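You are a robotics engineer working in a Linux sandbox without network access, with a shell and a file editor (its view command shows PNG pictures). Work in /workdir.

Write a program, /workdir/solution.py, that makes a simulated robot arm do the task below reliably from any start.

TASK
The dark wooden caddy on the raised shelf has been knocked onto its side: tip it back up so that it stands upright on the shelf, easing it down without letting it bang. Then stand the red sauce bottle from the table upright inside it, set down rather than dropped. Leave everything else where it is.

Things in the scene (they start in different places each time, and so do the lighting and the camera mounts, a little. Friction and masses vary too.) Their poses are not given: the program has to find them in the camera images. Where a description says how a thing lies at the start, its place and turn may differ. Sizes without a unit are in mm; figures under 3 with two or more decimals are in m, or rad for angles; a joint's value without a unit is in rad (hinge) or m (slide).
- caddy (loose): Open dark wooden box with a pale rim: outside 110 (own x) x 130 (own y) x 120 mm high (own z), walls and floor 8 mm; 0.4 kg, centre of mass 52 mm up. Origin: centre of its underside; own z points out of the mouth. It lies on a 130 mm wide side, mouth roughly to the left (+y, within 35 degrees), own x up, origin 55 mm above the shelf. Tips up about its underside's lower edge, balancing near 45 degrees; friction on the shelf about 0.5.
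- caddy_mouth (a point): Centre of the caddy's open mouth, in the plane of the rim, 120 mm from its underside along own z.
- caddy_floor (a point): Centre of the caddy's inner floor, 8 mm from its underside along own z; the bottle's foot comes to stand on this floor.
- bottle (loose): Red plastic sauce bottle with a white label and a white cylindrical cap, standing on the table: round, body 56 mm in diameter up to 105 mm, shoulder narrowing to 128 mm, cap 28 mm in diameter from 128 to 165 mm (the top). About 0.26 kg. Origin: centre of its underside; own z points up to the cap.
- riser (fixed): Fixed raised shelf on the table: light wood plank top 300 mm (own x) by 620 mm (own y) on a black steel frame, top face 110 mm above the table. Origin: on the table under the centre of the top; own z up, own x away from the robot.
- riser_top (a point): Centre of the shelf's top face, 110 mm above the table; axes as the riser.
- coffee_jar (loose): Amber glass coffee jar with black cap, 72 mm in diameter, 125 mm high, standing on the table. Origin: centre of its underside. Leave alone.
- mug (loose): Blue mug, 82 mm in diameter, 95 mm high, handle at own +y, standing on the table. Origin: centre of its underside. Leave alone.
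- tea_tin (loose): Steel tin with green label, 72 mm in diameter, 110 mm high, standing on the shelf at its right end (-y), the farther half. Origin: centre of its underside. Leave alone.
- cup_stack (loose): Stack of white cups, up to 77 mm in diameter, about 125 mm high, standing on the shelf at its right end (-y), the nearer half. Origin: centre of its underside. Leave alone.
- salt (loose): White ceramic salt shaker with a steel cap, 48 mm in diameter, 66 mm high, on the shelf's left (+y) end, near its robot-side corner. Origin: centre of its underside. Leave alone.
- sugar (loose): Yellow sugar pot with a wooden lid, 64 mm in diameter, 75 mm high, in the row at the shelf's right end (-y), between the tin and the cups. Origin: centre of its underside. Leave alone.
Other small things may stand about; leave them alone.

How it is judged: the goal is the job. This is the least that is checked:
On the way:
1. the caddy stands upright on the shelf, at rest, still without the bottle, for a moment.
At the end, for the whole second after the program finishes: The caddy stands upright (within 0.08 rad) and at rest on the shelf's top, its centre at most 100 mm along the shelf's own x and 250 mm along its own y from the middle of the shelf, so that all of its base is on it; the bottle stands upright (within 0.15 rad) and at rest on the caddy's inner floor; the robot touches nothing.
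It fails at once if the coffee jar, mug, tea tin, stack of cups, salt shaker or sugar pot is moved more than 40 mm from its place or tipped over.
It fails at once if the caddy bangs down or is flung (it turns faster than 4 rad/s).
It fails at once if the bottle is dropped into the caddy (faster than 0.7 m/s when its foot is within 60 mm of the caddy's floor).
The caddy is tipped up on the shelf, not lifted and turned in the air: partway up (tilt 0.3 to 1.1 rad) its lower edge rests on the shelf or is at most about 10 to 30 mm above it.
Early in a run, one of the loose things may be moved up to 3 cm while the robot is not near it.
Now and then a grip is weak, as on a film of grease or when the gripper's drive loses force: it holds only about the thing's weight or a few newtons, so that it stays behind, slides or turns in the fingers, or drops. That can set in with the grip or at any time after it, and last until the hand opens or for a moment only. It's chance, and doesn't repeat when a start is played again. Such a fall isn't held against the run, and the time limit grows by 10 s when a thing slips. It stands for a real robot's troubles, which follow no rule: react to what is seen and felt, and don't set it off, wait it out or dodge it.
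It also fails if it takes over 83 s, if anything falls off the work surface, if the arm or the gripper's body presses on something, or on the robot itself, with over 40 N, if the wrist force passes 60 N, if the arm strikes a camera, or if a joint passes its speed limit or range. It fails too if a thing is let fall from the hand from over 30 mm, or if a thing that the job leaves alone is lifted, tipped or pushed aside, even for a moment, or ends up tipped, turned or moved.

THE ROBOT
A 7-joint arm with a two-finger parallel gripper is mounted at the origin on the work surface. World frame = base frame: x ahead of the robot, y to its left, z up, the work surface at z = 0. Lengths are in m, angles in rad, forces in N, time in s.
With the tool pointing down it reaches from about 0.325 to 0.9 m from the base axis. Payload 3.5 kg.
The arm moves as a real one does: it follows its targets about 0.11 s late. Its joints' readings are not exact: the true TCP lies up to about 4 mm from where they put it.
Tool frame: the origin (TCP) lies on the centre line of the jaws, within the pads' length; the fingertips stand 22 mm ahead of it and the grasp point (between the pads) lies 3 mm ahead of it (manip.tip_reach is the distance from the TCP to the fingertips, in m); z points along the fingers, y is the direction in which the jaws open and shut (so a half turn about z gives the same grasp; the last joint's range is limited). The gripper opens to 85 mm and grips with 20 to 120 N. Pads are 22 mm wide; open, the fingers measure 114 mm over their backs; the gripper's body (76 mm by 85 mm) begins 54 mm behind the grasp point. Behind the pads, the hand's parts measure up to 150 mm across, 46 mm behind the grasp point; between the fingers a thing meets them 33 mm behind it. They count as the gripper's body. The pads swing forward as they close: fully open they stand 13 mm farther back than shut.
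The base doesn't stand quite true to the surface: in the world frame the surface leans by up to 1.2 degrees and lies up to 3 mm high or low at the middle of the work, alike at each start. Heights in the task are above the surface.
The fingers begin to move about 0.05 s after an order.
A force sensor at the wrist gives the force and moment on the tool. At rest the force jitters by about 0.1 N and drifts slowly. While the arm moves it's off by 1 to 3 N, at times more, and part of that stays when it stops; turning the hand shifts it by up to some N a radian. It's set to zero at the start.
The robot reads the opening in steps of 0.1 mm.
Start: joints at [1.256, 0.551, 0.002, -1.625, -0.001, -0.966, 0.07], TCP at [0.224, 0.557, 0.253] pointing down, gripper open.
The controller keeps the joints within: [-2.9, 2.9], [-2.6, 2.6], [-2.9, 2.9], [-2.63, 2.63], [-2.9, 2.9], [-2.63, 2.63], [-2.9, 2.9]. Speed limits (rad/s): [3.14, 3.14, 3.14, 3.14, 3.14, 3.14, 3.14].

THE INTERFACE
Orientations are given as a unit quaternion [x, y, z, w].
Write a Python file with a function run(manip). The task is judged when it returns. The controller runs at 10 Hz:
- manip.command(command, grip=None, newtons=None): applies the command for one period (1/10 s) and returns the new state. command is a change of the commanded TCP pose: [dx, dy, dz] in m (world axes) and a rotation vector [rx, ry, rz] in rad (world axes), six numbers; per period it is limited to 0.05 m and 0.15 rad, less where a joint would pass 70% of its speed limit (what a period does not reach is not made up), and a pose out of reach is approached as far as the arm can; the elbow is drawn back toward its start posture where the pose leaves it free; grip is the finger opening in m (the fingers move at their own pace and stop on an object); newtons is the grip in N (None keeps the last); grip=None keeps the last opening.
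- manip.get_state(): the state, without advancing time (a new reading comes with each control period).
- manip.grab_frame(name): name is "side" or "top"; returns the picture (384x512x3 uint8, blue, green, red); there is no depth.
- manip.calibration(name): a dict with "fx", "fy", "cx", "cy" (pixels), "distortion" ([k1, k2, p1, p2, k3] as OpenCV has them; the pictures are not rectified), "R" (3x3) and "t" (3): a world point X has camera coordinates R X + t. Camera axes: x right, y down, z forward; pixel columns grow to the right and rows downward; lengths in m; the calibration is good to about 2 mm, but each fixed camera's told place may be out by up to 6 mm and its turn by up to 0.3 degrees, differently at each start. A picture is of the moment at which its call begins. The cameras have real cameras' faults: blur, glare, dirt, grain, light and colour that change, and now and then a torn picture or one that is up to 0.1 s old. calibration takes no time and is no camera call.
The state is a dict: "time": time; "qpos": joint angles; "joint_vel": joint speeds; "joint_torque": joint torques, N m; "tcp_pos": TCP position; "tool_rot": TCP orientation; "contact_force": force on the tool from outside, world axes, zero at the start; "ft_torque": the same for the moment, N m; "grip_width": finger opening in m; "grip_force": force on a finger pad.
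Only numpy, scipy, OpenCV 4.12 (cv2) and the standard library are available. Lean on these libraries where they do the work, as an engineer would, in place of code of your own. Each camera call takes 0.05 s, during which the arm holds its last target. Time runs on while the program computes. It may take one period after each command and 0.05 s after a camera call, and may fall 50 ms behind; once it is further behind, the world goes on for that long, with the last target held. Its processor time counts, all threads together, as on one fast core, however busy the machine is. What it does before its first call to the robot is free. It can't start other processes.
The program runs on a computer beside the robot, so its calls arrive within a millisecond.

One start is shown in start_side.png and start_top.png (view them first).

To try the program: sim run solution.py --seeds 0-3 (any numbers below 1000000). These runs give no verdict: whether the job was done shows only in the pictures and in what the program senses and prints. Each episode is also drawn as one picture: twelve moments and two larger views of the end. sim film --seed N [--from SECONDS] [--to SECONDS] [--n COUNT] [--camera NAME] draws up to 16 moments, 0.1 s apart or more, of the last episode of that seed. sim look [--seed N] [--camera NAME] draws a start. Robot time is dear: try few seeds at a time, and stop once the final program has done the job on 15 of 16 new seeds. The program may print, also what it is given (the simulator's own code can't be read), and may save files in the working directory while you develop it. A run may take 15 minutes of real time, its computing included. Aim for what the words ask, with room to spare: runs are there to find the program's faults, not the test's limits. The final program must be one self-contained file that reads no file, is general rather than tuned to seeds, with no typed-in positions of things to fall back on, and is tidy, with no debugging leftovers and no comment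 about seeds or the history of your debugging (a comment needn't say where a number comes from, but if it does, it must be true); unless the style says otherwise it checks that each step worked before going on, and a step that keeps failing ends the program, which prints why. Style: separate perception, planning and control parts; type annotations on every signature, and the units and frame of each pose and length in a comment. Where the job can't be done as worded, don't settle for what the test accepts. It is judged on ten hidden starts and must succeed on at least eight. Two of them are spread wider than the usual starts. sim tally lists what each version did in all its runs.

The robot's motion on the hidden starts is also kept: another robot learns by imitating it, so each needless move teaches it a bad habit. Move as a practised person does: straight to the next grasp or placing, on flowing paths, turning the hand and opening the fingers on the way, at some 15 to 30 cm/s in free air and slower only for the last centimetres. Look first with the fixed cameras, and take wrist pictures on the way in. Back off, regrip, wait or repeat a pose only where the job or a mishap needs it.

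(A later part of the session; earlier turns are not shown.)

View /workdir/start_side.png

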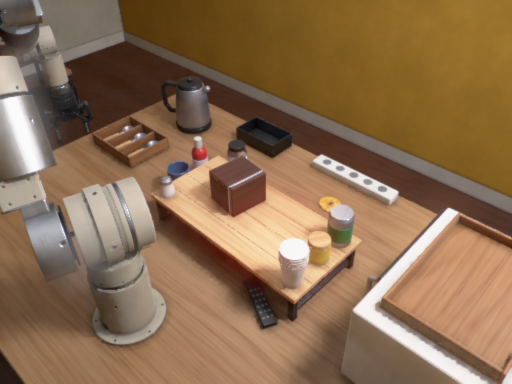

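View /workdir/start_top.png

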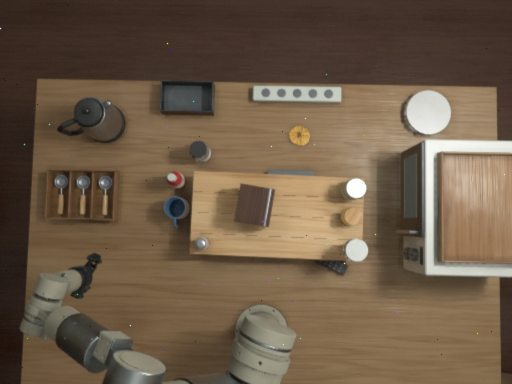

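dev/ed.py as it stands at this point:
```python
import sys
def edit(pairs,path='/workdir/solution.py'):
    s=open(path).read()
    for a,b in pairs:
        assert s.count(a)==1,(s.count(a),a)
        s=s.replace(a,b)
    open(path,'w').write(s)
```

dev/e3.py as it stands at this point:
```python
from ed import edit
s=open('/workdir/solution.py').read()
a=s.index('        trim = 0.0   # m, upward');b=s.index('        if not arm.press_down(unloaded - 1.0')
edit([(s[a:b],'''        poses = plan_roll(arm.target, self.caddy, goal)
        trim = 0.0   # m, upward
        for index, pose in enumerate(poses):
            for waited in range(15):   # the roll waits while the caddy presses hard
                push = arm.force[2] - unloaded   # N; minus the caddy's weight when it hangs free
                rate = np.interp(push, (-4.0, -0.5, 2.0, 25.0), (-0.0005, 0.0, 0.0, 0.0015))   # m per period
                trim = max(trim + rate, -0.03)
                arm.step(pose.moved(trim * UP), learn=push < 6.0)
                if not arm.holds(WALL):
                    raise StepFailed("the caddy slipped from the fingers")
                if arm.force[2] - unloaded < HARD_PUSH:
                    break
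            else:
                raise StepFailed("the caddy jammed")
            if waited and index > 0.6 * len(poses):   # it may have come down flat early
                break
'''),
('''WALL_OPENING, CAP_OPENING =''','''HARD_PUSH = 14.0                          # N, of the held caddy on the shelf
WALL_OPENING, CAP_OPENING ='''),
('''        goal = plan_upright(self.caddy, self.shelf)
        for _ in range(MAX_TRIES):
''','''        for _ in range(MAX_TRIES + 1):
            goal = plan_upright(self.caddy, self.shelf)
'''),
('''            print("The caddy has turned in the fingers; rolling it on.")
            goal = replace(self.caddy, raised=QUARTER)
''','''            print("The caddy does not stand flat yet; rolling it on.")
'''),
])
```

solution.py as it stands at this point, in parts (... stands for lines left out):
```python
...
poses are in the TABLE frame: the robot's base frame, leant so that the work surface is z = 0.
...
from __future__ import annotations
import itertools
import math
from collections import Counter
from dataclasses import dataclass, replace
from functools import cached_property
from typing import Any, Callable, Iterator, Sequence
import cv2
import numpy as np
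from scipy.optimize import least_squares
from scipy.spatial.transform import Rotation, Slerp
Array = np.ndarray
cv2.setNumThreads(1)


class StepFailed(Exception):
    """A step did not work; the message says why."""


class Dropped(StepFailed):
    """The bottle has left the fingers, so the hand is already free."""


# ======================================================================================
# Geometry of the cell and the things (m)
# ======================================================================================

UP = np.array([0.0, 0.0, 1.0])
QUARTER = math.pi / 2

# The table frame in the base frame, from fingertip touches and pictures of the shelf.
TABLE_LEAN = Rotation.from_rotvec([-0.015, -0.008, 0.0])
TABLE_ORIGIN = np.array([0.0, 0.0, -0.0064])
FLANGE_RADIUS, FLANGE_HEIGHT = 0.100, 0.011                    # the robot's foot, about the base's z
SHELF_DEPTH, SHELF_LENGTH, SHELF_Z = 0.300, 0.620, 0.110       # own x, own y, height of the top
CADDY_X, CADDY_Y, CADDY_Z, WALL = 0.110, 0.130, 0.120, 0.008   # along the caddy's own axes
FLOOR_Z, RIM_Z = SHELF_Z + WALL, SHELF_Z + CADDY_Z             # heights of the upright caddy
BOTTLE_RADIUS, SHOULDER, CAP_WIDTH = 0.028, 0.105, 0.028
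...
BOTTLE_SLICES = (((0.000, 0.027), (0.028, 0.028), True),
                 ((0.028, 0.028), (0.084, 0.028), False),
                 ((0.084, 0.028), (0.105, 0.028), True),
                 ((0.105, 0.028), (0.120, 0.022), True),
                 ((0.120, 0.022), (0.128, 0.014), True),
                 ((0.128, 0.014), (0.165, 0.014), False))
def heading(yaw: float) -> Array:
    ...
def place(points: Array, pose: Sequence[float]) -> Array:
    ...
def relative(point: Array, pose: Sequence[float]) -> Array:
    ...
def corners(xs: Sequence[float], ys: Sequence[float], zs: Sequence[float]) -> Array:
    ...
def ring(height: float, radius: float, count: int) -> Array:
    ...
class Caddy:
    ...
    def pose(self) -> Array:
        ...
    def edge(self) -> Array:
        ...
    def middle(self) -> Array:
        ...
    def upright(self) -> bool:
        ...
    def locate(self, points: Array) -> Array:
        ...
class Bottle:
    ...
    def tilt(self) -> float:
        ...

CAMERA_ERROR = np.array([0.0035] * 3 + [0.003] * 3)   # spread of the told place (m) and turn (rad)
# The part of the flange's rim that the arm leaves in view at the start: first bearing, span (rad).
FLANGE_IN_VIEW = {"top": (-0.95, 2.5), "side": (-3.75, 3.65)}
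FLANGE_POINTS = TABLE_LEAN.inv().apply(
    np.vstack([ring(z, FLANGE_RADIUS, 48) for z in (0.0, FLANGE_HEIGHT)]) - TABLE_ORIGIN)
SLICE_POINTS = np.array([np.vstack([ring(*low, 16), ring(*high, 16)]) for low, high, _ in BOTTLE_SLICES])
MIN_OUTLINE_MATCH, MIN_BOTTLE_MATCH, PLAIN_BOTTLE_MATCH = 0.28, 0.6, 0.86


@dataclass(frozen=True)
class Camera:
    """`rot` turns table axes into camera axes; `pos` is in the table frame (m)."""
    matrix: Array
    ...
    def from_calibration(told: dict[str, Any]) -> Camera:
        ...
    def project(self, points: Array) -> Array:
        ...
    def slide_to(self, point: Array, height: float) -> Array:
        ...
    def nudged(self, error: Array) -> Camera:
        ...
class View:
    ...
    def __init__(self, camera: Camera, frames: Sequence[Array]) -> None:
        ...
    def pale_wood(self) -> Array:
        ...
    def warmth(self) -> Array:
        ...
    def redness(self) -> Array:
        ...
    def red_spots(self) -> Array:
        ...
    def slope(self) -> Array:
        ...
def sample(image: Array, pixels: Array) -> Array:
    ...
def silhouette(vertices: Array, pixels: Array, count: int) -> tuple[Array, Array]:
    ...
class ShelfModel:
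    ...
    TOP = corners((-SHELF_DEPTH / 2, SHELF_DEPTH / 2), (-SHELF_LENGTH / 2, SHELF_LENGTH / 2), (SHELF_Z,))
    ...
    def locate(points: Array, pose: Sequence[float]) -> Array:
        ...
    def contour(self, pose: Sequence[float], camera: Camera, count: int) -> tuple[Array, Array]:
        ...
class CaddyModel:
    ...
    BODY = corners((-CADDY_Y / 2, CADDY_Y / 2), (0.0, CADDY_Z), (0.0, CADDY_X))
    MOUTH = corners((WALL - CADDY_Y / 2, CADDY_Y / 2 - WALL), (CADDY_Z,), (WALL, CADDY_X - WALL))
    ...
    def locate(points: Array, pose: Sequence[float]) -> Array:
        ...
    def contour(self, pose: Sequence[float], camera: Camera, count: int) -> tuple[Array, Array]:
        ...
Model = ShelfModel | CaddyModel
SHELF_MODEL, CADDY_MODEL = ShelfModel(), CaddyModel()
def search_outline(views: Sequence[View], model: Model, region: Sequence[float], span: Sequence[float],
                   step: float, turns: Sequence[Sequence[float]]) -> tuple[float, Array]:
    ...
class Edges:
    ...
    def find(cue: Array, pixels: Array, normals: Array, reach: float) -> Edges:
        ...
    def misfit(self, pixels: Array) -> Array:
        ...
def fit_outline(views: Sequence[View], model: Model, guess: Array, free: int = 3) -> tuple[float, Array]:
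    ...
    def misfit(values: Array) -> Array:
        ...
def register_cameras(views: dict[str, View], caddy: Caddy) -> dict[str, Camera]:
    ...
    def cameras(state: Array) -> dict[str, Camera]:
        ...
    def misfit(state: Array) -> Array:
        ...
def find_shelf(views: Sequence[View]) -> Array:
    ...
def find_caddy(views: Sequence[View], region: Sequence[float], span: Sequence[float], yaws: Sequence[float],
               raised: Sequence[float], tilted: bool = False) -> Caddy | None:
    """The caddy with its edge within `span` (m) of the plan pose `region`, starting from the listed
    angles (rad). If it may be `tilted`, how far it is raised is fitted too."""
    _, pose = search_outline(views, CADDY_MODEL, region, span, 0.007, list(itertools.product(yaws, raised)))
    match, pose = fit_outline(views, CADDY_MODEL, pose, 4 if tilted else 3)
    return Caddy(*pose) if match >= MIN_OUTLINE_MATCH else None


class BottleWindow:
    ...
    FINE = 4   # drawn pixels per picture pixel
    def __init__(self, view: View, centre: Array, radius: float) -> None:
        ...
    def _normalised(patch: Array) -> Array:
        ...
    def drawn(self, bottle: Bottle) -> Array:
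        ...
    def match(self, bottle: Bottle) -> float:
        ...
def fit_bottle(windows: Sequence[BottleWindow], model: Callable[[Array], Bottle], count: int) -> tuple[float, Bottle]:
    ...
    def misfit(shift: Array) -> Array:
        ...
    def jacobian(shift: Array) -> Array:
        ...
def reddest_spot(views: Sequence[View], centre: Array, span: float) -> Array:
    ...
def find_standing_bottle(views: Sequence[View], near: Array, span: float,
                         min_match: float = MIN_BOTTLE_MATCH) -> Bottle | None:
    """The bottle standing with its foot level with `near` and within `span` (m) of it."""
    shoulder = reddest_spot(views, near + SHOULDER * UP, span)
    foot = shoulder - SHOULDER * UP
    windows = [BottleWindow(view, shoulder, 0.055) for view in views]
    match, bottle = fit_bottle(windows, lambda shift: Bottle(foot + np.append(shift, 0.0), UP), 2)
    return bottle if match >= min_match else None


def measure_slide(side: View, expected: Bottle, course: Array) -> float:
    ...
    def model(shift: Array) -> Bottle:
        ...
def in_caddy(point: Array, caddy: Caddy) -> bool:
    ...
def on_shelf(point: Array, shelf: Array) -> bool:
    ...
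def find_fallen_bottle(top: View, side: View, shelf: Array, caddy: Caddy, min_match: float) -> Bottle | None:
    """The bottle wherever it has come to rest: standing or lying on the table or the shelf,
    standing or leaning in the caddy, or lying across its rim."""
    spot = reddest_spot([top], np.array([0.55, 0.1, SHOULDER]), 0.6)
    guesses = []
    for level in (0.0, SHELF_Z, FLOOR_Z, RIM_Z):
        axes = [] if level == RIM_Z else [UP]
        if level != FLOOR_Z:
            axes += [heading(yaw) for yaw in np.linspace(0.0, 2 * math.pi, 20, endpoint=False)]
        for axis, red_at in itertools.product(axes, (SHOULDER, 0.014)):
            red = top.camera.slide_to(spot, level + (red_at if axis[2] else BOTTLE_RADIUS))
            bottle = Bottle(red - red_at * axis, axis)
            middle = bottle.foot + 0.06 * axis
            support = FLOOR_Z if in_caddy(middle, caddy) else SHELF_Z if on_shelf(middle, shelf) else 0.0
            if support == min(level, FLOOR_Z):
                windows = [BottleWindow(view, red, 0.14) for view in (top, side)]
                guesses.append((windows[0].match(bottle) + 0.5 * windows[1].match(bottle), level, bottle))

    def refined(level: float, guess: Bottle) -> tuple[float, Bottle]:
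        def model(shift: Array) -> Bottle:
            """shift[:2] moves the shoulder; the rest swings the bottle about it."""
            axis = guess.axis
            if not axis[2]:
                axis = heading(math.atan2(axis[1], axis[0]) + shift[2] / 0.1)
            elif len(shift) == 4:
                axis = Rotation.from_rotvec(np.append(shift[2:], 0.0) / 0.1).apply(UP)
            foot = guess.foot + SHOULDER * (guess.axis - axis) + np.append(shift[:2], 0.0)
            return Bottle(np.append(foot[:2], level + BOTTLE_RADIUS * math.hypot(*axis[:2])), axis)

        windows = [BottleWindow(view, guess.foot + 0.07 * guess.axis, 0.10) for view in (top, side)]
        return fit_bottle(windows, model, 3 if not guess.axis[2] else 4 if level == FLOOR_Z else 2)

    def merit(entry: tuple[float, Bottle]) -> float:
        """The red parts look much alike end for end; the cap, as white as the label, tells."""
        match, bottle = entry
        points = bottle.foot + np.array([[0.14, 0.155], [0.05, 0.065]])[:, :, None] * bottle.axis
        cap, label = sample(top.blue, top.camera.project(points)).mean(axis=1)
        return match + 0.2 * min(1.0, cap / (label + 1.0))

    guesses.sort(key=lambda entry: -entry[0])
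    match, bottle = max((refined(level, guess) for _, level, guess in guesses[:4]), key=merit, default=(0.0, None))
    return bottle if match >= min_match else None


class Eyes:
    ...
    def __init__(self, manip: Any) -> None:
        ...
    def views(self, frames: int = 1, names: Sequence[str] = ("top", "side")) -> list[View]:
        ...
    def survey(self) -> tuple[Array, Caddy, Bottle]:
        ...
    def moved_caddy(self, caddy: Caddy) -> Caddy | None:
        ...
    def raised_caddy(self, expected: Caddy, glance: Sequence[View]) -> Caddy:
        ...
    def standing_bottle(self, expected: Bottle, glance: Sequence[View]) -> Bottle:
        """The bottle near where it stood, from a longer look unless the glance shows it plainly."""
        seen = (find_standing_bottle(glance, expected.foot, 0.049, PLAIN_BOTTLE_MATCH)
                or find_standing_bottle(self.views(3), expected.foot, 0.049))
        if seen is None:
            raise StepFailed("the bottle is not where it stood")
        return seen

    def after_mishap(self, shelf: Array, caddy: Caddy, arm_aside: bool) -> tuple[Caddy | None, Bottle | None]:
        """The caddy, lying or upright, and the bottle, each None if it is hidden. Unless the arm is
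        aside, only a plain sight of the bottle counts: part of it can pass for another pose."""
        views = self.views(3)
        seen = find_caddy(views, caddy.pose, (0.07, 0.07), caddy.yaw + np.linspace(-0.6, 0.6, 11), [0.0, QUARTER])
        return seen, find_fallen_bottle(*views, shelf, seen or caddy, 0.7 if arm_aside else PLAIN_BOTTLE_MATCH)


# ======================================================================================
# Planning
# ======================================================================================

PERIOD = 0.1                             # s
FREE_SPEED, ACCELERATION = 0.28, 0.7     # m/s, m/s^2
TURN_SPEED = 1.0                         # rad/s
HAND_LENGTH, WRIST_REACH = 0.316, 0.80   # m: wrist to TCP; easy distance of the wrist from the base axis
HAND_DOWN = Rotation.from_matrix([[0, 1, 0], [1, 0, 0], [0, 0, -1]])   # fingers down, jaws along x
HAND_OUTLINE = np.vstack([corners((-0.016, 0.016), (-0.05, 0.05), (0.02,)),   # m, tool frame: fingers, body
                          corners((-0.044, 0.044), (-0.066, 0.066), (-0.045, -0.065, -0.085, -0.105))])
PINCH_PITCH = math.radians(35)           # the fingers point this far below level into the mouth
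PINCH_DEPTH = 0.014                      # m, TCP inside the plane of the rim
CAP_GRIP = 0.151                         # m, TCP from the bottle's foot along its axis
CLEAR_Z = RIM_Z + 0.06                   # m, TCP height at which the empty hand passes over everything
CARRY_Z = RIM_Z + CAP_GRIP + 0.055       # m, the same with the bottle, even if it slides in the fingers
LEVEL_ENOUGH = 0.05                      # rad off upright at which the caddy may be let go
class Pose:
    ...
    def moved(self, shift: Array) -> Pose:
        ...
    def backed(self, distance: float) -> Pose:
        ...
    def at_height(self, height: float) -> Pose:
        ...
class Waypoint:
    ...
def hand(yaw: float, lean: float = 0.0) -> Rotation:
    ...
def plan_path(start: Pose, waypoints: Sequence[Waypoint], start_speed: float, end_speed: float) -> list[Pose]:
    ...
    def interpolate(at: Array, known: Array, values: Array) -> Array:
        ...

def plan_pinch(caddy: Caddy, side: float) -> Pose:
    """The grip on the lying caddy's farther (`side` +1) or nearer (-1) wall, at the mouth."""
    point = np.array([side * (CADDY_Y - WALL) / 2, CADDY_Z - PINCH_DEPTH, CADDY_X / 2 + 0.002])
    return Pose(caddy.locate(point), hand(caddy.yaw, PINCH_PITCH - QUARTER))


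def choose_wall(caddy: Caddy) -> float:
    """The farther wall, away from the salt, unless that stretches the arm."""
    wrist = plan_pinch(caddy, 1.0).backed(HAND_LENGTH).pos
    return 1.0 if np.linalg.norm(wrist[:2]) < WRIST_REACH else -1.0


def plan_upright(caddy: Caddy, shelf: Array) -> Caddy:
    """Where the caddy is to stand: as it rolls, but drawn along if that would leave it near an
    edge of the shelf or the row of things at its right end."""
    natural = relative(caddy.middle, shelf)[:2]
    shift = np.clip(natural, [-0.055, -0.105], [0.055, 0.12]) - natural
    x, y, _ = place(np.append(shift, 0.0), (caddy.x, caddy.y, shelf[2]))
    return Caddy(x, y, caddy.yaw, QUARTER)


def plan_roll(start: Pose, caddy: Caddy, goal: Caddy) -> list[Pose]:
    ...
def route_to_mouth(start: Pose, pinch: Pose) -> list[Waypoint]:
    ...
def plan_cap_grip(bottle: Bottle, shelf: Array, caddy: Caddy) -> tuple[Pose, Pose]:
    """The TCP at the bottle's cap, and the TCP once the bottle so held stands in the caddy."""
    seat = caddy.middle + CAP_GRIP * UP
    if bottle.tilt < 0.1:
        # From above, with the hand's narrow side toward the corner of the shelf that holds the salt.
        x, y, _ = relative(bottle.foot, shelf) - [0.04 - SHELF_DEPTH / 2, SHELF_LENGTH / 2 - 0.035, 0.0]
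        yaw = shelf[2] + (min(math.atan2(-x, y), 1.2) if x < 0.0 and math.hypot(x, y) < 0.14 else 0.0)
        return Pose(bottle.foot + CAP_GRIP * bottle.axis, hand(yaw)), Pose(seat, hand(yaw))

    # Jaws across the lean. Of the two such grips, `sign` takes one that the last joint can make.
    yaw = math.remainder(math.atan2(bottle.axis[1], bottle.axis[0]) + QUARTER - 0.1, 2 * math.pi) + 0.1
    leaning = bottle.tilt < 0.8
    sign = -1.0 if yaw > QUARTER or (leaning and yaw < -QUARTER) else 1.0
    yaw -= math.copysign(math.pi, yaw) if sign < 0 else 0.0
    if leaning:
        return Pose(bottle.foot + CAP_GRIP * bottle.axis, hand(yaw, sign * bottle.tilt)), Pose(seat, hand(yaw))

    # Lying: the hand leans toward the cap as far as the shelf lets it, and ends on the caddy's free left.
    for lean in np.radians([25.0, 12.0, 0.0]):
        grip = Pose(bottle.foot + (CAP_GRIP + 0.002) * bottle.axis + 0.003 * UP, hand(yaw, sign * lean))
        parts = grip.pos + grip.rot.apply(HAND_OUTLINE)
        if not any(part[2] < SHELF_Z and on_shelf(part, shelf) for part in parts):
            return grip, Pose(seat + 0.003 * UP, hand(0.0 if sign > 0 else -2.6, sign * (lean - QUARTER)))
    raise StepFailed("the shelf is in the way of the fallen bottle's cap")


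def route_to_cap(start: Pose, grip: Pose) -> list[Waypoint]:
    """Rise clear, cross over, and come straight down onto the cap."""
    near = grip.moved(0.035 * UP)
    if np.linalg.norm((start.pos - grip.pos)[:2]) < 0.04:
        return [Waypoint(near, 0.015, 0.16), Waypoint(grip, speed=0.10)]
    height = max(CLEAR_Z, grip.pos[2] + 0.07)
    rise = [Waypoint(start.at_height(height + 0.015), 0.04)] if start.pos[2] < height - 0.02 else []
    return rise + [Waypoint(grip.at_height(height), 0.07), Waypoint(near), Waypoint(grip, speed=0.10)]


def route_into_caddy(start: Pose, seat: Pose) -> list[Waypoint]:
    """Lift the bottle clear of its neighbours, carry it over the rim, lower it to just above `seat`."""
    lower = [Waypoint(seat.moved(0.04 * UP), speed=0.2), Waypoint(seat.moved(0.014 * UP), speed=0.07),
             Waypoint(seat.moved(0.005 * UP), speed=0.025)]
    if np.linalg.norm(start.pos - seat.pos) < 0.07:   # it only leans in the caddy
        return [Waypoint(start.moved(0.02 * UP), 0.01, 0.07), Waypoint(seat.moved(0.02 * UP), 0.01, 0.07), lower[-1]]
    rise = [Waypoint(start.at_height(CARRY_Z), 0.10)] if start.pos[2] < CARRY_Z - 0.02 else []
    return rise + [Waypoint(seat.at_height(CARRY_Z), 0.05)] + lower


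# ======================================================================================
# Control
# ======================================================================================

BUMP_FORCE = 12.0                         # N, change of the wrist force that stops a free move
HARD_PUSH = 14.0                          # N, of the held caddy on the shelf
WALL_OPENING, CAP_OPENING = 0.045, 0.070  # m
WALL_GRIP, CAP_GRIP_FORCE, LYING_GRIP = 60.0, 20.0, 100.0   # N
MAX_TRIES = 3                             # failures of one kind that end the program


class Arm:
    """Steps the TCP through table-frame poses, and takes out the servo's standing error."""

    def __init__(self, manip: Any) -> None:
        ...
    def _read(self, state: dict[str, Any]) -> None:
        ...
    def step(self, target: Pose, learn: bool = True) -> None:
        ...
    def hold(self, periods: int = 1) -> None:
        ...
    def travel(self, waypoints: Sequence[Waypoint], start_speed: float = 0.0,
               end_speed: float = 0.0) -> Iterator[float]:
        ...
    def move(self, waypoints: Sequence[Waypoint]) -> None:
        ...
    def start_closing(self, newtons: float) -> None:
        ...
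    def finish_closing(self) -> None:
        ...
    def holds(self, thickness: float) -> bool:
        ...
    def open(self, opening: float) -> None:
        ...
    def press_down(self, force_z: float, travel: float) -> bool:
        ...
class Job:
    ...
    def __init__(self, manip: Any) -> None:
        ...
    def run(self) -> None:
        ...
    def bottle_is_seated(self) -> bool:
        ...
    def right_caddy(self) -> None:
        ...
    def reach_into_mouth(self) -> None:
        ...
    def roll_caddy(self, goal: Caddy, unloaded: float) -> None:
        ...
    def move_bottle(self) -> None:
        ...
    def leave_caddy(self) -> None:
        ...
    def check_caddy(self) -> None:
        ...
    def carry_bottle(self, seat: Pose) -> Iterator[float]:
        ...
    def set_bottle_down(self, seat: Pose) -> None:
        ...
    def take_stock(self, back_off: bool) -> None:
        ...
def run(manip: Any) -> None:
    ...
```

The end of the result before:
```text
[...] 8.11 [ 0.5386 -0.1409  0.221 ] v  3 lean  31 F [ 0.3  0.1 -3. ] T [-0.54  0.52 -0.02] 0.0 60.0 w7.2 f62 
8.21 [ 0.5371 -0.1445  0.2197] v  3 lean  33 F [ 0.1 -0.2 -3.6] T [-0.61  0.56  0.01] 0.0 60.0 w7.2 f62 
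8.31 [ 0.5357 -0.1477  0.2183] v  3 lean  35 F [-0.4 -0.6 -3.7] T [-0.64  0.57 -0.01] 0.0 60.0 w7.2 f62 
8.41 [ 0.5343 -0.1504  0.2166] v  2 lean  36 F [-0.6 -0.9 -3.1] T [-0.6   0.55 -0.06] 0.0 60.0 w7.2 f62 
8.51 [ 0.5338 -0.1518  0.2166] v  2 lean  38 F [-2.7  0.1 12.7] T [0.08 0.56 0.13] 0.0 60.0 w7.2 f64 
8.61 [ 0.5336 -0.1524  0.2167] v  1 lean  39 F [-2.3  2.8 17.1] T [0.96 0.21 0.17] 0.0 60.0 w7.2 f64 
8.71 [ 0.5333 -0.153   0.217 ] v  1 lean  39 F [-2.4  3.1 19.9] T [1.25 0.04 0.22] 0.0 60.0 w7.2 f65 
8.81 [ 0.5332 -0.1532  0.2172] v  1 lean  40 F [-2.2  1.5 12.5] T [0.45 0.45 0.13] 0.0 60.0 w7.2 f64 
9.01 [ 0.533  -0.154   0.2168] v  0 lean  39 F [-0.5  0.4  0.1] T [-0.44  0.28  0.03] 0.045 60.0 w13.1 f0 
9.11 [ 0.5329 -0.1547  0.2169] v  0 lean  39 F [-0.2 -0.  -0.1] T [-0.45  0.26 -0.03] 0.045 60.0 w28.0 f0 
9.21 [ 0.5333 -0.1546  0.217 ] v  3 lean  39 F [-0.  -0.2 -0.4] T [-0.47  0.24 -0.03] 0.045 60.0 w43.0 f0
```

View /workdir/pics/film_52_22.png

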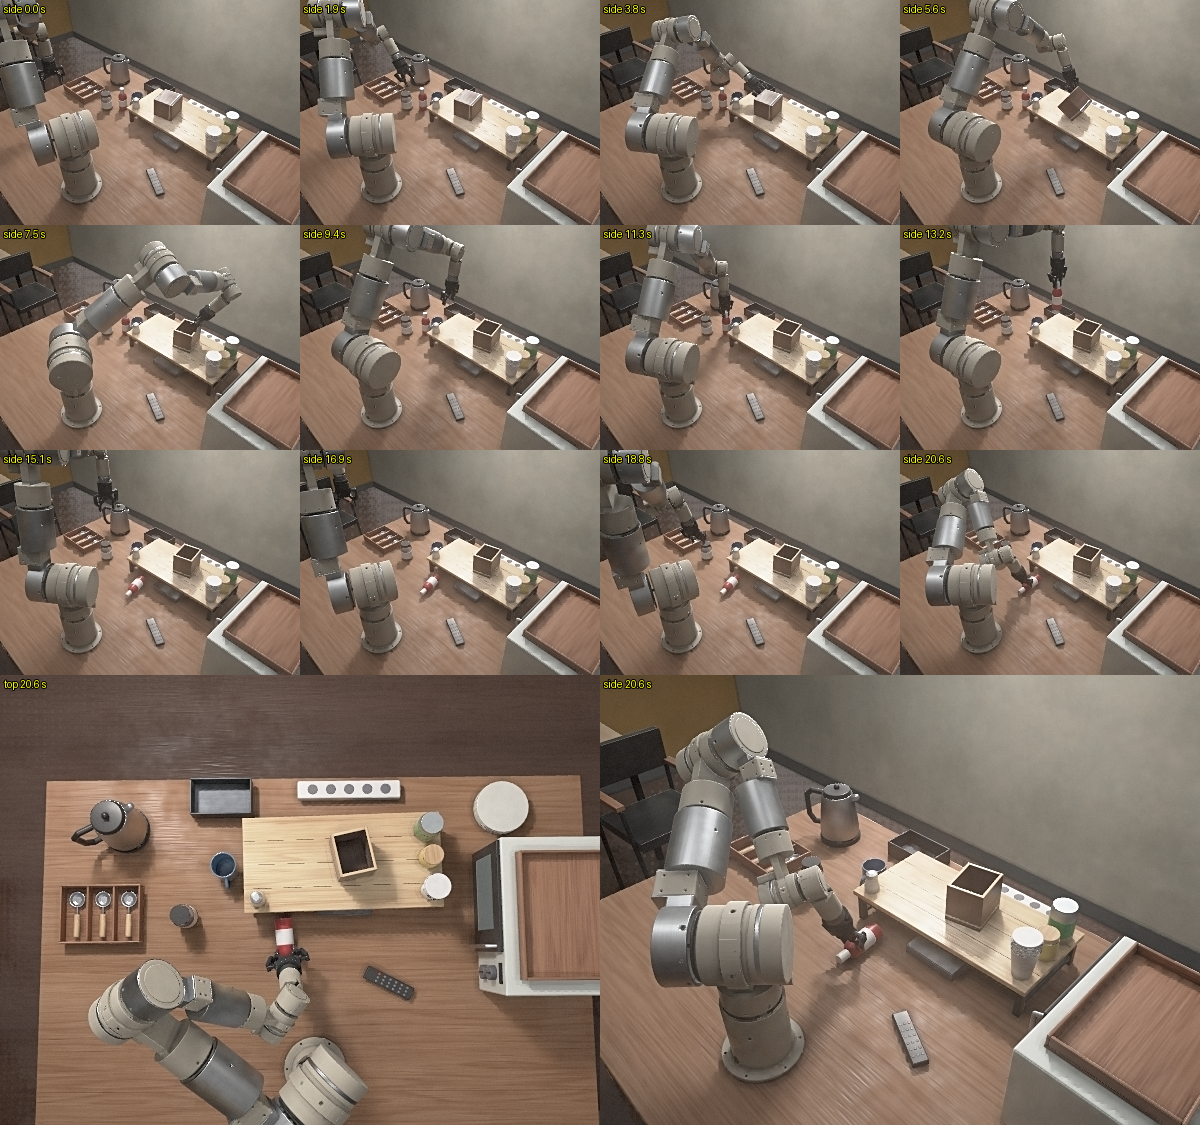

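```bash
cd /workdir; grep -n '^def plan_cap_grip' solution.py; sed -n '/^class Job/,$p' solution.py
```

```text
748:def plan_cap_grip(bottle: Bottle, shelf: Array, caddy: Caddy) -> tuple[Pose, Pose]:
class Job:
    """The steps of the task, each checked, and what is known of the scene between them."""

    def __init__(self, manip: Any) -> None:
        self.eyes, self.arm = Eyes(manip), Arm(manip)
        self.lookout = self.arm.target.at_height(CLEAR_Z)   # the arm hides nothing from here
        self.shelf, self.caddy, self.bottle = self.eyes.survey()

    def run(self) -> None:
        """Do what is left to do; after a failed step, look again and go on from what is seen."""
        failures: Counter[str] = Counter()
        dropped = False
        while True:
            try:
                if failures:
                    self.take_stock(back_off=not dropped)
                if not self.caddy.upright:
                    self.right_caddy()
                if not self.bottle_is_seated():
                    self.move_bottle()
                self.leave_caddy()
                return
            except StepFailed as failure:
                dropped = isinstance(failure, Dropped)
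                failures[str(failure)] += 1
                if failures[str(failure)] == MAX_TRIES:
                    raise
                print(f"Trying again: {failure}.")

    def bottle_is_seated(self) -> bool:
        foot = self.bottle.foot
        return in_caddy(foot, self.caddy) and foot[2] < FLOOR_Z + 0.02 and self.bottle.tilt < 0.12

    def right_caddy(self) -> None:
        """Pinch the caddy's wall, roll it upright, and let go once it is seen to stand flat."""
        arm = self.arm
        self.reach_into_mouth()
        arm.start_closing(WALL_GRIP)
        unloaded = arm.force[2]
        arm.finish_closing()
        if not arm.holds(WALL):
            raise StepFailed("the fingers missed the caddy's wall")
        for _ in range(MAX_TRIES + 1):
            goal = plan_upright(self.caddy, self.shelf)
            self.roll_caddy(goal, unloaded)
            glance = self.eyes.views()
            self.caddy = self.eyes.raised_caddy(goal, glance)
            if abs(self.caddy.raised - QUARTER) <= LEVEL_ENOUGH:
                break
            print("The caddy does not stand flat yet; rolling it on.")
        else:
            raise StepFailed("the caddy will not stand flat")
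        self.caddy = replace(self.caddy, raised=QUARTER)
        arm.open(WALL_OPENING)
        self.bottle = self.eyes.standing_bottle(self.bottle, glance)

    def reach_into_mouth(self) -> None:
        """Bring the fingers astride the wall, with a last glance in case the caddy was moved."""
        arm, side = self.arm, choose_wall(self.caddy)
        arm.opening = WALL_OPENING
        way = arm.travel(route_to_mouth(arm.target, plan_pinch(self.caddy, side)))
        next(left for left in way if left < 0.095)
        if moved := self.eyes.moved_caddy(self.caddy):
            self.caddy = moved
            way = arm.travel(route_to_mouth(arm.target, plan_pinch(self.caddy, side)))
        for _ in way:
            pass

    def roll_caddy(self, goal: Caddy, unloaded: float) -> None:
        """Roll the held caddy to `goal`, trimming the hand's height so that the shelf bears most of
        the weight. `unloaded` is the upward wrist force (N) with an empty hand."""
        arm = self.arm
        poses = plan_roll(arm.target, self.caddy, goal)
        trim = 0.0   # m, upward
        for index, pose in enumerate(poses):
            for waited in range(15):   # the roll waits while the caddy presses hard
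                push = arm.force[2] - unloaded   # N; minus the caddy's weight when it hangs free
                rate = np.interp(push, (-4.0, -0.5, 2.0, 25.0), (-0.0005, 0.0, 0.0, 0.0015))   # m per period
                trim = max(trim + rate, -0.03)
                arm.step(pose.moved(trim * UP), learn=push < 6.0)
                if not arm.holds(WALL):
                    raise StepFailed("the caddy slipped from the fingers")
                if arm.force[2] - unloaded < HARD_PUSH:
                    break
            else:
                raise StepFailed("the caddy jammed")
            if waited and index > 0.6 * len(poses):   # it may have come down flat early
                break
        if not arm.press_down(unloaded - 1.0, 0.015):
            print("The caddy is not felt to rest on the shelf.")

    def move_bottle(self) -> None:
        """Take the bottle by its cap, set it down in the caddy, and see that it stands there."""
        arm = self.arm
        grip, _ = plan_cap_grip(self.bottle, self.shelf, self.caddy)
        standing = self.bottle.tilt < 0.1
        for _ in arm.travel(route_to_cap(arm.target, grip)):
            if arm.pose.pos[2] > RIM_Z + 0.025 or arm.opening != WALL_OPENING:
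                arm.opening = CAP_OPENING if standing else CAP_OPENING - 0.015
        arm.start_closing(CAP_GRIP_FORCE if standing else LYING_GRIP)
        if not in_caddy(grip.pos, self.caddy):
            self.check_caddy()
        arm.finish_closing()
        if not arm.holds(CAP_WIDTH):
            raise StepFailed("the fingers missed the bottle's cap")

        _, seat = plan_cap_grip(self.bottle, self.shelf, self.caddy)
        self.set_bottle_down(seat)
        arm.open(CAP_OPENING)
        self.leave_caddy()
        for frames in (1, 3):
            seen = find_standing_bottle(self.eyes.views(frames, ("side",)), self.caddy.middle, 0.028)
            if seen and np.linalg.norm(seen.foot - self.caddy.middle) < 0.022:
                return
        raise StepFailed("the bottle is not seen to stand in the caddy")

    def leave_caddy(self) -> None:
        """Lift the open hand off the seated bottle's cap, unless it is clear already."""
        height = FLOOR_Z + CAP_GRIP + 0.065
        if self.arm.target.pos[2] < height - 0.01:
            self.arm.move([Waypoint(self.arm.target.at_height(height))])

    def check_caddy(self) -> None:
        """See that the caddy, left to itself, stands upright, and note just where."""
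        for frames in (1, 3):
            seen = find_caddy(self.eyes.views(frames), self.caddy.pose, (0.021, 0.021), [self.caddy.yaw], [0.0, QUARTER])
            if seen and seen.upright and (frames == 3 or np.linalg.norm(seen.edge - self.caddy.edge) < 0.005):
                self.caddy = seen
                return
        raise StepFailed("the caddy is not seen to stand upright")

    def carry_bottle(self, seat: Pose) -> Iterator[float]:
        """Travel to just above `seat` as `Arm.travel` does. A glance on the way shows whether the
        bottle has slid down in the fingers; if so, the hand stops that much higher."""
        arm = self.arm
        way = arm.travel(route_into_caddy(arm.target, seat), end_speed=0.01)
        for left in way:
            yield left
            ahead = (seat.pos - arm.target.pos) * [1.0, 1.0, 0.0]
            if arm.target.pos[2] > CARRY_Z - 0.005 and np.linalg.norm(ahead) < 0.11:
                axis = (arm.pose.rot * seat.rot.inv()).apply(UP)
                slide = measure_slide(self.eyes.views(1, ("side",))[0], Bottle(arm.pose.pos - CAP_GRIP * axis, axis),
                                      ahead / np.linalg.norm(ahead))
                if slide > 0.002:
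                    seat = seat.moved(min(slide + 0.005, 0.035) * UP)
                    way = arm.travel(route_into_caddy(arm.target, seat), start_speed=0.2, end_speed=0.01)
                break
        yield from way

    def set_bottle_down(self, seat: Pose) -> None:
        """Carry the held bottle into the caddy and lower it until the floor takes its weight."""
        arm = self.arm
        carried = []   # N, upward wrist force on the way
        for left in self.carry_bottle(seat):
            if not arm.holds(CAP_WIDTH):
                raise Dropped("the bottle slipped from the fingers")
            if left < 0.04 and len(carried) > 8 and arm.force[2] > np.median(carried[-8:]) + 4.0:
                arm.step(arm.pose, learn=False)   # it has slid down in the fingers and touched early
                return
            carried.append(arm.force[2])
        if not arm.press_down(np.median(carried[-5:]) + 1.8, 0.02) and arm.holds(CAP_WIDTH):
            print("The bottle is not felt to rest on the caddy's floor.")

    def take_stock(self, back_off: bool) -> None:
        """After a failed step: free the hand, then find the caddy and the bottle at rest."""
        arm = self.arm
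        arm.open(WALL_OPENING if not self.caddy.upright else CAP_OPENING)
        if back_off and arm.target.pos[2] < CLEAR_Z:
            arm.move([Waypoint(arm.target.backed(0.07), speed=0.16)])
        at_lookout, before = False, None
        for _ in range(12):
            caddy, bottle = self.eyes.after_mishap(self.shelf, self.caddy, at_lookout)
            if caddy and bottle:
                still = bottle.tilt < 0.1 and np.linalg.norm(bottle.foot - self.bottle.foot) < 0.01
                if still or (before and np.linalg.norm(bottle.foot - before.foot) < 0.004):
                    self.caddy, self.bottle = caddy, bottle
                    return
                before = bottle
            elif not at_lookout:
                height = max(arm.target.pos[2], CLEAR_Z + 0.04)
                arm.move([Waypoint(arm.target.at_height(height), 0.04), Waypoint(self.lookout.at_height(height))])
                at_lookout = True
        raise StepFailed("the caddy or the bottle is not to be found at rest")


def run(manip: Any) -> None:
    """Do the job, or say why it could not be done."""
    try:
        Job(manip).run()
        print("Done: the bottle stands in the upright caddy.")
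    except StepFailed as failure:
        print(f"Stopping: {failure}.")
```

```bash
cd /workdir/dev; cat > e5.py <<'E'
from ed import edit
s=open('/workdir/solution.py').read()
def span(a,b): return s[s.index(a):s.index(b)]
edit([
('''

class Dropped(StepFailed):
    """The bottle has left the fingers, so the hand is already free."""
''','''

class Dropped(StepFailed):
    """The bottle has left the fingers, so the hand is already free."""
'''),
('''MIN_OUTLINE_MATCH, MIN_BOTTLE_MATCH, PLAIN_BOTTLE_MATCH = 0.28, 0.6, 0.86''',
'''MIN_OUTLINE_MATCH, PLAIN_OUTLINE_MATCH = 0.28, 0.45   # least match that counts; match of a plain sight
MIN_BOTTLE_MATCH, PLAIN_BOTTLE_MATCH = 0.6, 0.86'''),
('''raised: Sequence[float], tilted: bool = False) -> Caddy | None:''','''raised: Sequence[float], tilted: bool = False, min_match: float = MIN_OUTLINE_MATCH) -> Caddy | None:'''),
('''if match >= MIN_OUTLINE_MATCH else None''','''if match >= min_match else None'''),
(span('    def after_mishap','# ======================================================================================\n# Planning'),
'''    def lost_caddy(self, last: Caddy, arm_aside: bool) -> Caddy | None:
        """The caddy, lying or upright, after a mishap. Unless the arm is aside, only a plain sight counts."""
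        return find_caddy(self.views(3), last.pose, (0.07, 0.07), last.yaw + np.linspace(-0.6, 0.6, 11),
                          [0.0, QUARTER], min_match=MIN_OUTLINE_MATCH if arm_aside else PLAIN_OUTLINE_MATCH)

    def lost_bottle(self, shelf: Array, caddy: Caddy, arm_aside: bool) -> Bottle | None:
        """The bottle once it is at rest after a mishap. Unless the arm is aside, only a plain sight
        counts: part of it can pass for another pose."""
        before = None
        for _ in range(15):
            seen = find_fallen_bottle(*self.views(3), shelf, caddy, 0.7 if arm_aside else PLAIN_BOTTLE_MATCH)
            if seen is None or (before and np.linalg.norm(seen.foot - before.foot) < 0.003):
                return seen
            before = seen
        return None


'''),
('''HAND_LENGTH, WRIST_REACH = 0.316, 0.80   # m: wrist to TCP; easy distance of the wrist from the base axis
''','''HAND_LENGTH = 0.316                      # m, from the wrist to the TCP
WRIST_NEAR, WRIST_EASY, WRIST_FAR = 0.32, 0.80, 0.87   # m, distances of the wrist from the base axis
'''),
(span('def choose_wall','def plan_upright'),'''def wrist_radius(pose: Pose) -> float:
    """Distance (m) of the wrist from the base axis."""
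    return float(np.linalg.norm(pose.backed(HAND_LENGTH).pos[:2]))


def hand_fits(pose: Pose, shelf: Array) -> bool:
    """Whether the arm reaches a pose, and the hand comes down to it without striking the shelf."""
    parts = pose.pos + pose.rot.apply(HAND_OUTLINE)
    blocked = any(part[2] < SHELF_Z and on_shelf(part, shelf) for part in parts)
    return WRIST_NEAR < wrist_radius(pose) < WRIST_FAR and not blocked


def choose_wall(caddy: Caddy) -> float:
    """The farther wall, away from the salt, unless that stretches the arm."""
    return 1.0 if wrist_radius(plan_pinch(caddy, 1.0)) < WRIST_EASY else -1.0


'''),
('''caddy: Caddy) -> tuple[Pose, Pose]:
    """The TCP at the bottle's cap, and the TCP once the bottle so held stands in the caddy."""''','''caddy: Caddy) -> tuple[Pose, Pose] | None:
    """The TCP at the bottle's cap, and the TCP once the bottle so held stands in the caddy.
    None if it lies so that the hand cannot get at the cap."""'''),
('''as far as the shelf lets it,''','''as far as it can,'''),
(span('        parts = grip.pos + grip.rot','def route_to_cap'),'''        if hand_fits(grip, shelf):
            return grip, Pose(seat + 0.003 * UP, hand(0.0 if sign > 0 else -2.6, sign * (lean - QUARTER)))
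    return None


def plan_relaying(bottle: Bottle, shelf: Array) -> tuple[Pose, Pose]:
    """The TCP on a lying bottle's body, and the TCP that lays it on the part of the shelf that the
    caddy has left, with the cap away from the robot."""
    bearing = math.atan2(bottle.axis[1], bottle.axis[0])
    new_bearing = float(np.clip(bearing, -0.5, 0.5))
    across = QUARTER if bearing < -2.1 else -QUARTER   # keeps the last joint in range
    for along in (0.065, 0.045, 0.09, 0.025):          # m from the foot
        grip = Pose(bottle.foot + along * bottle.axis + 0.005 * UP, hand(bearing + across))
        if hand_fits(grip, shelf):
            middle = place(np.array([0.0, 0.15, SHELF_Z + BOTTLE_RADIUS + 0.005]), shelf)
            return grip, Pose(middle + (along - 0.08) * heading(new_bearing), hand(new_bearing + across))
    raise StepFailed("the bottle has fallen where the hand cannot take it")


def route_out(grip: Pose, bottle: Bottle, shelf: Array) -> list[Waypoint]:
    """Draw a lying bottle out from under the shelf's edge, if it is there, before it is lifted."""
    if bottle.tilt < 0.8 or bottle.foot[2] > SHELF_Z:
        return []
    ends = np.array([relative(bottle.foot + along * bottle.axis, shelf)[:2] for along in (0.0, 0.14)])
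    hand_at = relative(grip.pos, shelf)[:2]
    half = np.array([SHELF_DEPTH, SHELF_LENGTH]) / 2
    axis = int(np.argmax(np.abs(hand_at) - half))
    sign = np.sign(hand_at[axis])
    depth = half[axis] + BOTTLE_RADIUS + 0.005 - min(sign * ends[:, axis])
    if depth <= 0.0 or np.any(np.abs(ends).min(axis=0) > half + BOTTLE_RADIUS):
        return []
    return [Waypoint(grip.moved(0.012 * UP + sign * depth * heading(shelf[2] + axis * QUARTER)), 0.005, 0.1)]


'''),
('''def route_to_cap(start: Pose, grip: Pose) -> list[Waypoint]:
    """Rise clear, cross over, and come straight down onto the cap."""''','''def route_to_bottle(start: Pose, grip: Pose) -> list[Waypoint]:
    """Rise clear, cross over, and come straight down to the grip."""'''),
('''    if np.linalg.norm((start.pos - grip.pos)[:2]) < 0.04:
''','''    if np.linalg.norm((start.pos - grip.pos)[:2]) < 0.04 and (start.rot * grip.rot.inv()).magnitude() < 0.3:
'''),
('''MAX_TRIES = 3 ''','''MAX_TRIES = 4 '''),
('''        self.shelf, self.caddy, self.bottle = self.eyes.survey()
''','''        self.shelf, self.caddy, self.bottle = self.eyes.survey()
        self.carrying = False
'''),
('''                if failures:
                    self.take_stock(back_off=not dropped)
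                if not self.caddy.upright:
                    self.right_caddy()
                if not self.bottle_is_seated():
                    self.move_bottle()
                self.leave_caddy()
''','''                if failures:
                    self.take_stock(back_off=not dropped)
                if not self.caddy.upright:
                    self.right_caddy()
                if not self.bottle_is_seated():
                    if not self.carrying:
                        self.take_bottle()
                    self.seat_bottle()
                self.leave_caddy()
'''),
('range(MAX_TRIES + 1)','range(MAX_TRIES)'),
(span('    def move_bottle','    def leave_caddy'),'''    def take_bottle(self) -> None:
        """Grip the bottle by its cap; the caddy is checked while the fingers close."""
        arm = self.arm
        if plan_cap_grip(self.bottle, self.shelf, self.caddy) is None:
            self.relay_bottle()
        grip, _ = self.cap_poses()
        lying = self.bottle.tilt > 0.8
        for _ in arm.travel(route_to_bottle(arm.target, grip)):
            if arm.pose.pos[2] > RIM_Z + 0.025:
                arm.opening = CAP_OPENING
        arm.start_closing(FIRM_GRIP if lying else LIGHT_GRIP)
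        if not in_caddy(grip.pos, self.caddy):
            self.check_caddy()
        arm.finish_closing()
        if not arm.holds(CAP_WIDTH):
            raise StepFailed("the fingers missed the bottle's cap")
        self.carrying = True
        if way_out := route_out(grip, self.bottle, self.shelf):
            arm.move(way_out)

    def cap_poses(self) -> tuple[Pose, Pose]:
        poses = plan_cap_grip(self.bottle, self.shelf, self.caddy)
        if poses is None:
            raise StepFailed("the hand cannot get at the bottle's cap")
        return poses

    def relay_bottle(self) -> None:
        """Move a fallen bottle whose cap is out of reach onto the free part of the shelf."""
        arm = self.arm
        grip, rest = plan_relaying(self.bottle, self.shelf)
        arm.opening = FULL_OPENING
        arm.move(route_to_bottle(arm.target, grip))
        arm.start_closing(2 * LIGHT_GRIP)
        unloaded = arm.force[2]
        arm.finish_closing()
        if not arm.holds(2 * BOTTLE_RADIUS):
            raise StepFailed("the fingers missed the bottle's body")
        way_out = route_out(grip, self.bottle, self.shelf)
        lifted = (way_out[-1].pose if way_out else grip).at_height(CLEAR_Z)
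        for _ in arm.travel(way_out + [Waypoint(lifted, 0.04), Waypoint(rest.at_height(CLEAR_Z), 0.04),
                                       *lower_onto(rest)]):
            if not arm.holds(2 * BOTTLE_RADIUS):
                raise Dropped("the bottle slipped from the fingers")
        arm.press_down(unloaded + 1.0, 0.02)
        arm.open(FULL_OPENING)
        arm.move([Waypoint(arm.target.at_height(CLEAR_Z))])
        self.take_stock(back_off=False)

    def seat_bottle(self) -> None:
        """Set the held bottle down in the caddy, let go, and see that it stands there."""
        self.lower_bottle(self.cap_poses()[1])
        self.arm.open(CAP_OPENING)
        self.carrying = False
        self.leave_caddy()
        for frames in (1, 3):
            seen = find_standing_bottle(self.eyes.views(frames, ("side",)), self.caddy.middle, 0.028)
            if seen and np.linalg.norm(seen.foot - self.caddy.middle) < 0.022:
                return
        raise StepFailed("the bottle is not seen to stand in the caddy")

'''),
(span('    def set_bottle_down','def run(manip'),'''    def lower_bottle(self, seat: Pose) -> None:
        """Carry the held bottle into the caddy and lower it until the floor takes its weight."""
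        arm = self.arm
        forces = [arm.force[2]]   # N, upward at the wrist, while the bottle hangs
        for left in self.carry_bottle(seat):
            if not arm.holds(CAP_WIDTH):
                raise Dropped("the bottle slipped from the fingers")
            if left < 0.04 and len(forces) > 8 and arm.force[2] > np.median(forces[-8:]) + 4.0:
                arm.step(arm.pose, learn=False)   # it may have slid down in the fingers and touched early
                break
            forces.append(arm.force[2])
        if not arm.press_down(np.median(forces[-8:]) + 2.5, arm.target.pos[2] - seat.pos[2] + 0.015):
            self.carrying = False
            raise StepFailed("the caddy's floor was not felt")

    def take_stock(self, back_off: bool) -> None:
        """After a mishap: get clear, then find the caddy and the bottle again. A bottle that is
        still held is kept; the arm goes aside only if it hides them."""
        arm = self.arm
        self.carrying = self.carrying and arm.holds(CAP_WIDTH)
        if self.carrying:
            arm.move([Waypoint(arm.target.at_height(CARRY_Z), speed=0.16)])
        else:
            arm.open(max(arm.width, CAP_OPENING if self.caddy.upright else WALL_OPENING))
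            if back_off and arm.target.pos[2] < CLEAR_Z:
                arm.move([Waypoint(arm.target.backed(0.07), speed=0.16)])
        for aside in (False, True):
            if aside:
                height = max(arm.target.pos[2], CLEAR_Z + 0.04)
                rise = [Waypoint(arm.target.at_height(height), 0.04)] if height > arm.target.pos[2] else []
                arm.move(rise + [Waypoint(self.lookout.at_height(height))])
            caddy = self.eyes.lost_caddy(self.caddy, aside)
            if caddy is None:
                continue
            self.caddy = caddy
            if self.carrying and not caddy.upright:
                raise StepFailed("the caddy has fallen over while the bottle is in hand")
            if self.carrying or not caddy.upright:
                return
            if bottle := self.eyes.lost_bottle(self.shelf, caddy, aside):
                self.bottle = bottle
                return
        raise StepFailed("the caddy or the bottle is not to be found at rest")


'''),
('''WALL_OPENING, CAP_OPENING = 0.045, 0.070  # m
WALL_GRIP, CAP_GRIP_FORCE, LYING_GRIP = 60.0, 20.0, 100.0   # N
''','''WALL_OPENING, CAP_OPENING, FULL_OPENING = 0.045, 0.070, 0.085   # m
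LIGHT_GRIP, WALL_GRIP, FIRM_GRIP = 20.0, 60.0, 90.0             # N
'''),
(span('def route_into_caddy','    if np.linalg.norm(start.pos - seat.pos) < 0.07'),'''def lower_onto(rest: Pose) -> list[Waypoint]:
    """Straight down, ever slower, to just above the pose in which a held thing should touch."""
    return [Waypoint(rest.moved(0.04 * UP), speed=0.2), Waypoint(rest.moved(0.014 * UP), speed=0.07),
            Waypoint(rest.moved(0.005 * UP), speed=0.025)]


def route_into_caddy(start: Pose, seat: Pose) -> list[Waypoint]:
    """Lift the bottle clear of its neighbours, carry it over the rim, lower it to just above `seat`."""
    lower = lower_onto(seat)
'''),
])
E
python3 e5.py; sed -i 's/^STARTS=.*/STARTS=[12,14,16,18,20,22,24,26,28]/' faultB.py
cd ..; wc -l solution.py; cat solution.py dev/wrap.py dev/faultB.py > dev/try.py
cat > dev/brief.sh <<'E'
grep -v -e printed -e '0\.0  ' -e 'caddy [12] ' -e drawn /workdir/dev/out.txt | awk '/ bottle [0-9]/{ if($1!=t){t=$1;if(b!="")print b;b=$0;m=$3} else if($3>=m){b=$0;m=$3}; next} {if(b!="")print b;b="";t="";print}'
E
sim run dev/try.py --seeds 22-26 > dev/out.txt; bash dev/brief.sh
```

```text
1186 solution.py
seed 22: stopped at 40.08 s: the arm or the gripper's body pressed on something with over 40 N (gripper body on caddy_c1) (40.08 s, 1.01 s of it while the program computed)
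  peaks (forces smoothed over 0.04 s; joint_speed as a share of its limit): {'wrist_N': 39.3, 'joint_speed': 0.64}
    0.0 drop at 22
    7.8  bottle 0.96 [0.95 0.97] [0.582 0.324 0.   ] 
    13.1 Trying again: the bottle slipped from the fingers.
    13.3  bottle 0.93 [0.93 0.66] [0.565 0.075 0.138] [-0.89 -0.46  0.  ]
    17.3  bottle 0.97 [0.97 0.31] [0.02  0.348 0.028] [-0.29 -0.96  0.  ]
    32.3  bottle 0.84 [0.82 0.86] [0.583 0.093 0.138] [ 0.85 -0.52  0.  ]
    35.9  bottle 0.92 [0.97 0.86] [0.582 0.094 0.138] [ 0.87 -0.49  0.  ]
seed 23: ran (21.33 s, 1.08 s of it while the program computed)
  peaks (forces smoothed over 0.04 s; joint_speed as a share of its limit): {'wrist_N': 8.84, 'joint_speed': 0.45}
    0.0 drop at 14
    7.5  bottle 0.94 [0.92 0.97] [0.371 0.259 0.   ] 
    11.7 Trying again: the bottle slipped from the fingers.
    11.9  bottle 0.70 [0.7  0.45] [ 0.619 -0.061  0.124] [ 0.15 -0.14  0.98]
    14.3  bottle 0.70 [0.7  0.44] [ 0.619 -0.061  0.124] [ 0.15 -0.13  0.98]
    14.3 Trying again: the caddy or the bottle is not to be found at rest.
    15.1  bottle 0.70 [0.7 0.4] [ 0.62  -0.062  0.124] [ 0.17 -0.12  0.98]
    16.0  bottle 0.69 [0.69 0.4 ] [ 0.62  -0.062  0.124] [ 0.17 -0.13  0.98]
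    16.0 Trying again: the caddy or the bottle is not to be found at rest.
    16.8  bottle 0.70 [0.7  0.33] [ 0.62  -0.063  0.124] [ 0.17 -0.12  0.98]
    17.7  bottle 0.70 [0.7  0.42] [ 0.619 -0.06   0.124] [ 0.14 -0.14  0.98]
    17.7 Trying again: the caddy or the bottle is not to be found at rest.
    18.5  bottle 0.70 [0.7  0.39] [ 0.62  -0.062  0.124] [ 0.18 -0.13  0.98]
    19.3  bottle 0.69 [0.69 0.41] [ 0.62  -0.062  0.124] [ 0.17 -0.13  0.98]
    19.3 Stopping: the caddy or the bottle is not to be found at rest.
    19.3 log run_13893
seed 24: ran (18.94 s, 0.79 s of it while the program computed)
  peaks (forces smoothed over 0.04 s; joint_speed as a share of its limit): {'wrist_N': 13.07, 'joint_speed': 0.35}
    0.0 drop at 16
    7.7  bottle 0.95 [0.95 0.77] [0.447 0.326 0.   ] 
    12.5 Trying again: the bottle slipped from the fingers.
    12.7  bottle 0.95 [0.95 0.07] [0.566 0.255 0.028] [ 0.99 -0.15  0.  ]
    12.7 Trying again: the bottle has fallen where the hand cannot take it.
    14.2  bottle 0.95 [0.95 0.07] [0.566 0.255 0.028] [ 0.99 -0.15  0.  ]
    14.2 Trying again: the bottle has fallen where the hand cannot take it.
    15.4  bottle 0.95 [0.95 0.07] [0.566 0.255 0.028] [ 0.99 -0.15  0.  ]
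    15.4 Trying again: the bottle has fallen where the hand cannot take it.
    16.5  bottle 0.95 [0.95 0.08] [0.566 0.255 0.028] [ 0.99 -0.15  0.  ]
    16.5 Stopping: the bottle has fallen where the hand cannot take it.
    16.5 log run_45671
seed 25: ran (39.44 s, 0.89 s of it while the program computed)
  peaks (forces smoothed over 0.04 s; joint_speed as a share of its limit): {'wrist_N': 13.44, 'joint_speed': 0.58}
    0.0 drop at 26
    7.6  bottle 0.94 [0.91 0.97] [0.539 0.336 0.   ] 
    13.4 Trying again: the bottle slipped from the fingers.
    13.6  bottle 0.95 [0.95 0.39] [ 0.408 -0.055  0.138] [-0.95 -0.32  0.  ]
    17.2  bottle 0.96 [0.96 0.47] [0.059 0.305 0.028] [-0.64 -0.77  0.  ]
    29.5  bottle 0.95 [0.71 0.95] [0.428 0.125 0.138] [ 0.9  -0.43  0.  ]
    34.8  bottle 0.93 [0.93] [0.436 0.027 0.332] 
    34.8  slide 0.2
    38.0  bottle 0.85 [0.85] [ 0.477 -0.149  0.118] 
    38.0 Done: the bottle stands in the upright caddy.
    38.0 log run_3809
seed 26: ran (27.81 s, 0.16 s of it while the program computed)
  peaks (forces smoothed over 0.04 s; joint_speed as a share of its limit): {'wrist_N': 15.17, 'joint_speed': 0.38}
    0.0 drop at 18
    7.8  bottle 0.96 [ 0.96 -0.25] [0.447 0.509 0.   ] 
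    13.4 Trying again: the bottle slipped from the fingers.
    13.6  bottle 0.95 [0.7  0.95] [0.397 0.438 0.028] [-0.51  0.86  0.  ]
    23.6  bottle 0.95 [0.95] [ 0.445 -0.001  0.286] 
    23.6  slide 1.0
    26.5  bottle 0.87 [0.87] [ 0.444 -0.124  0.118] 
    26.5 Done: the bottle stands in the upright caddy.
    26.5 log run_15299
5 run
```

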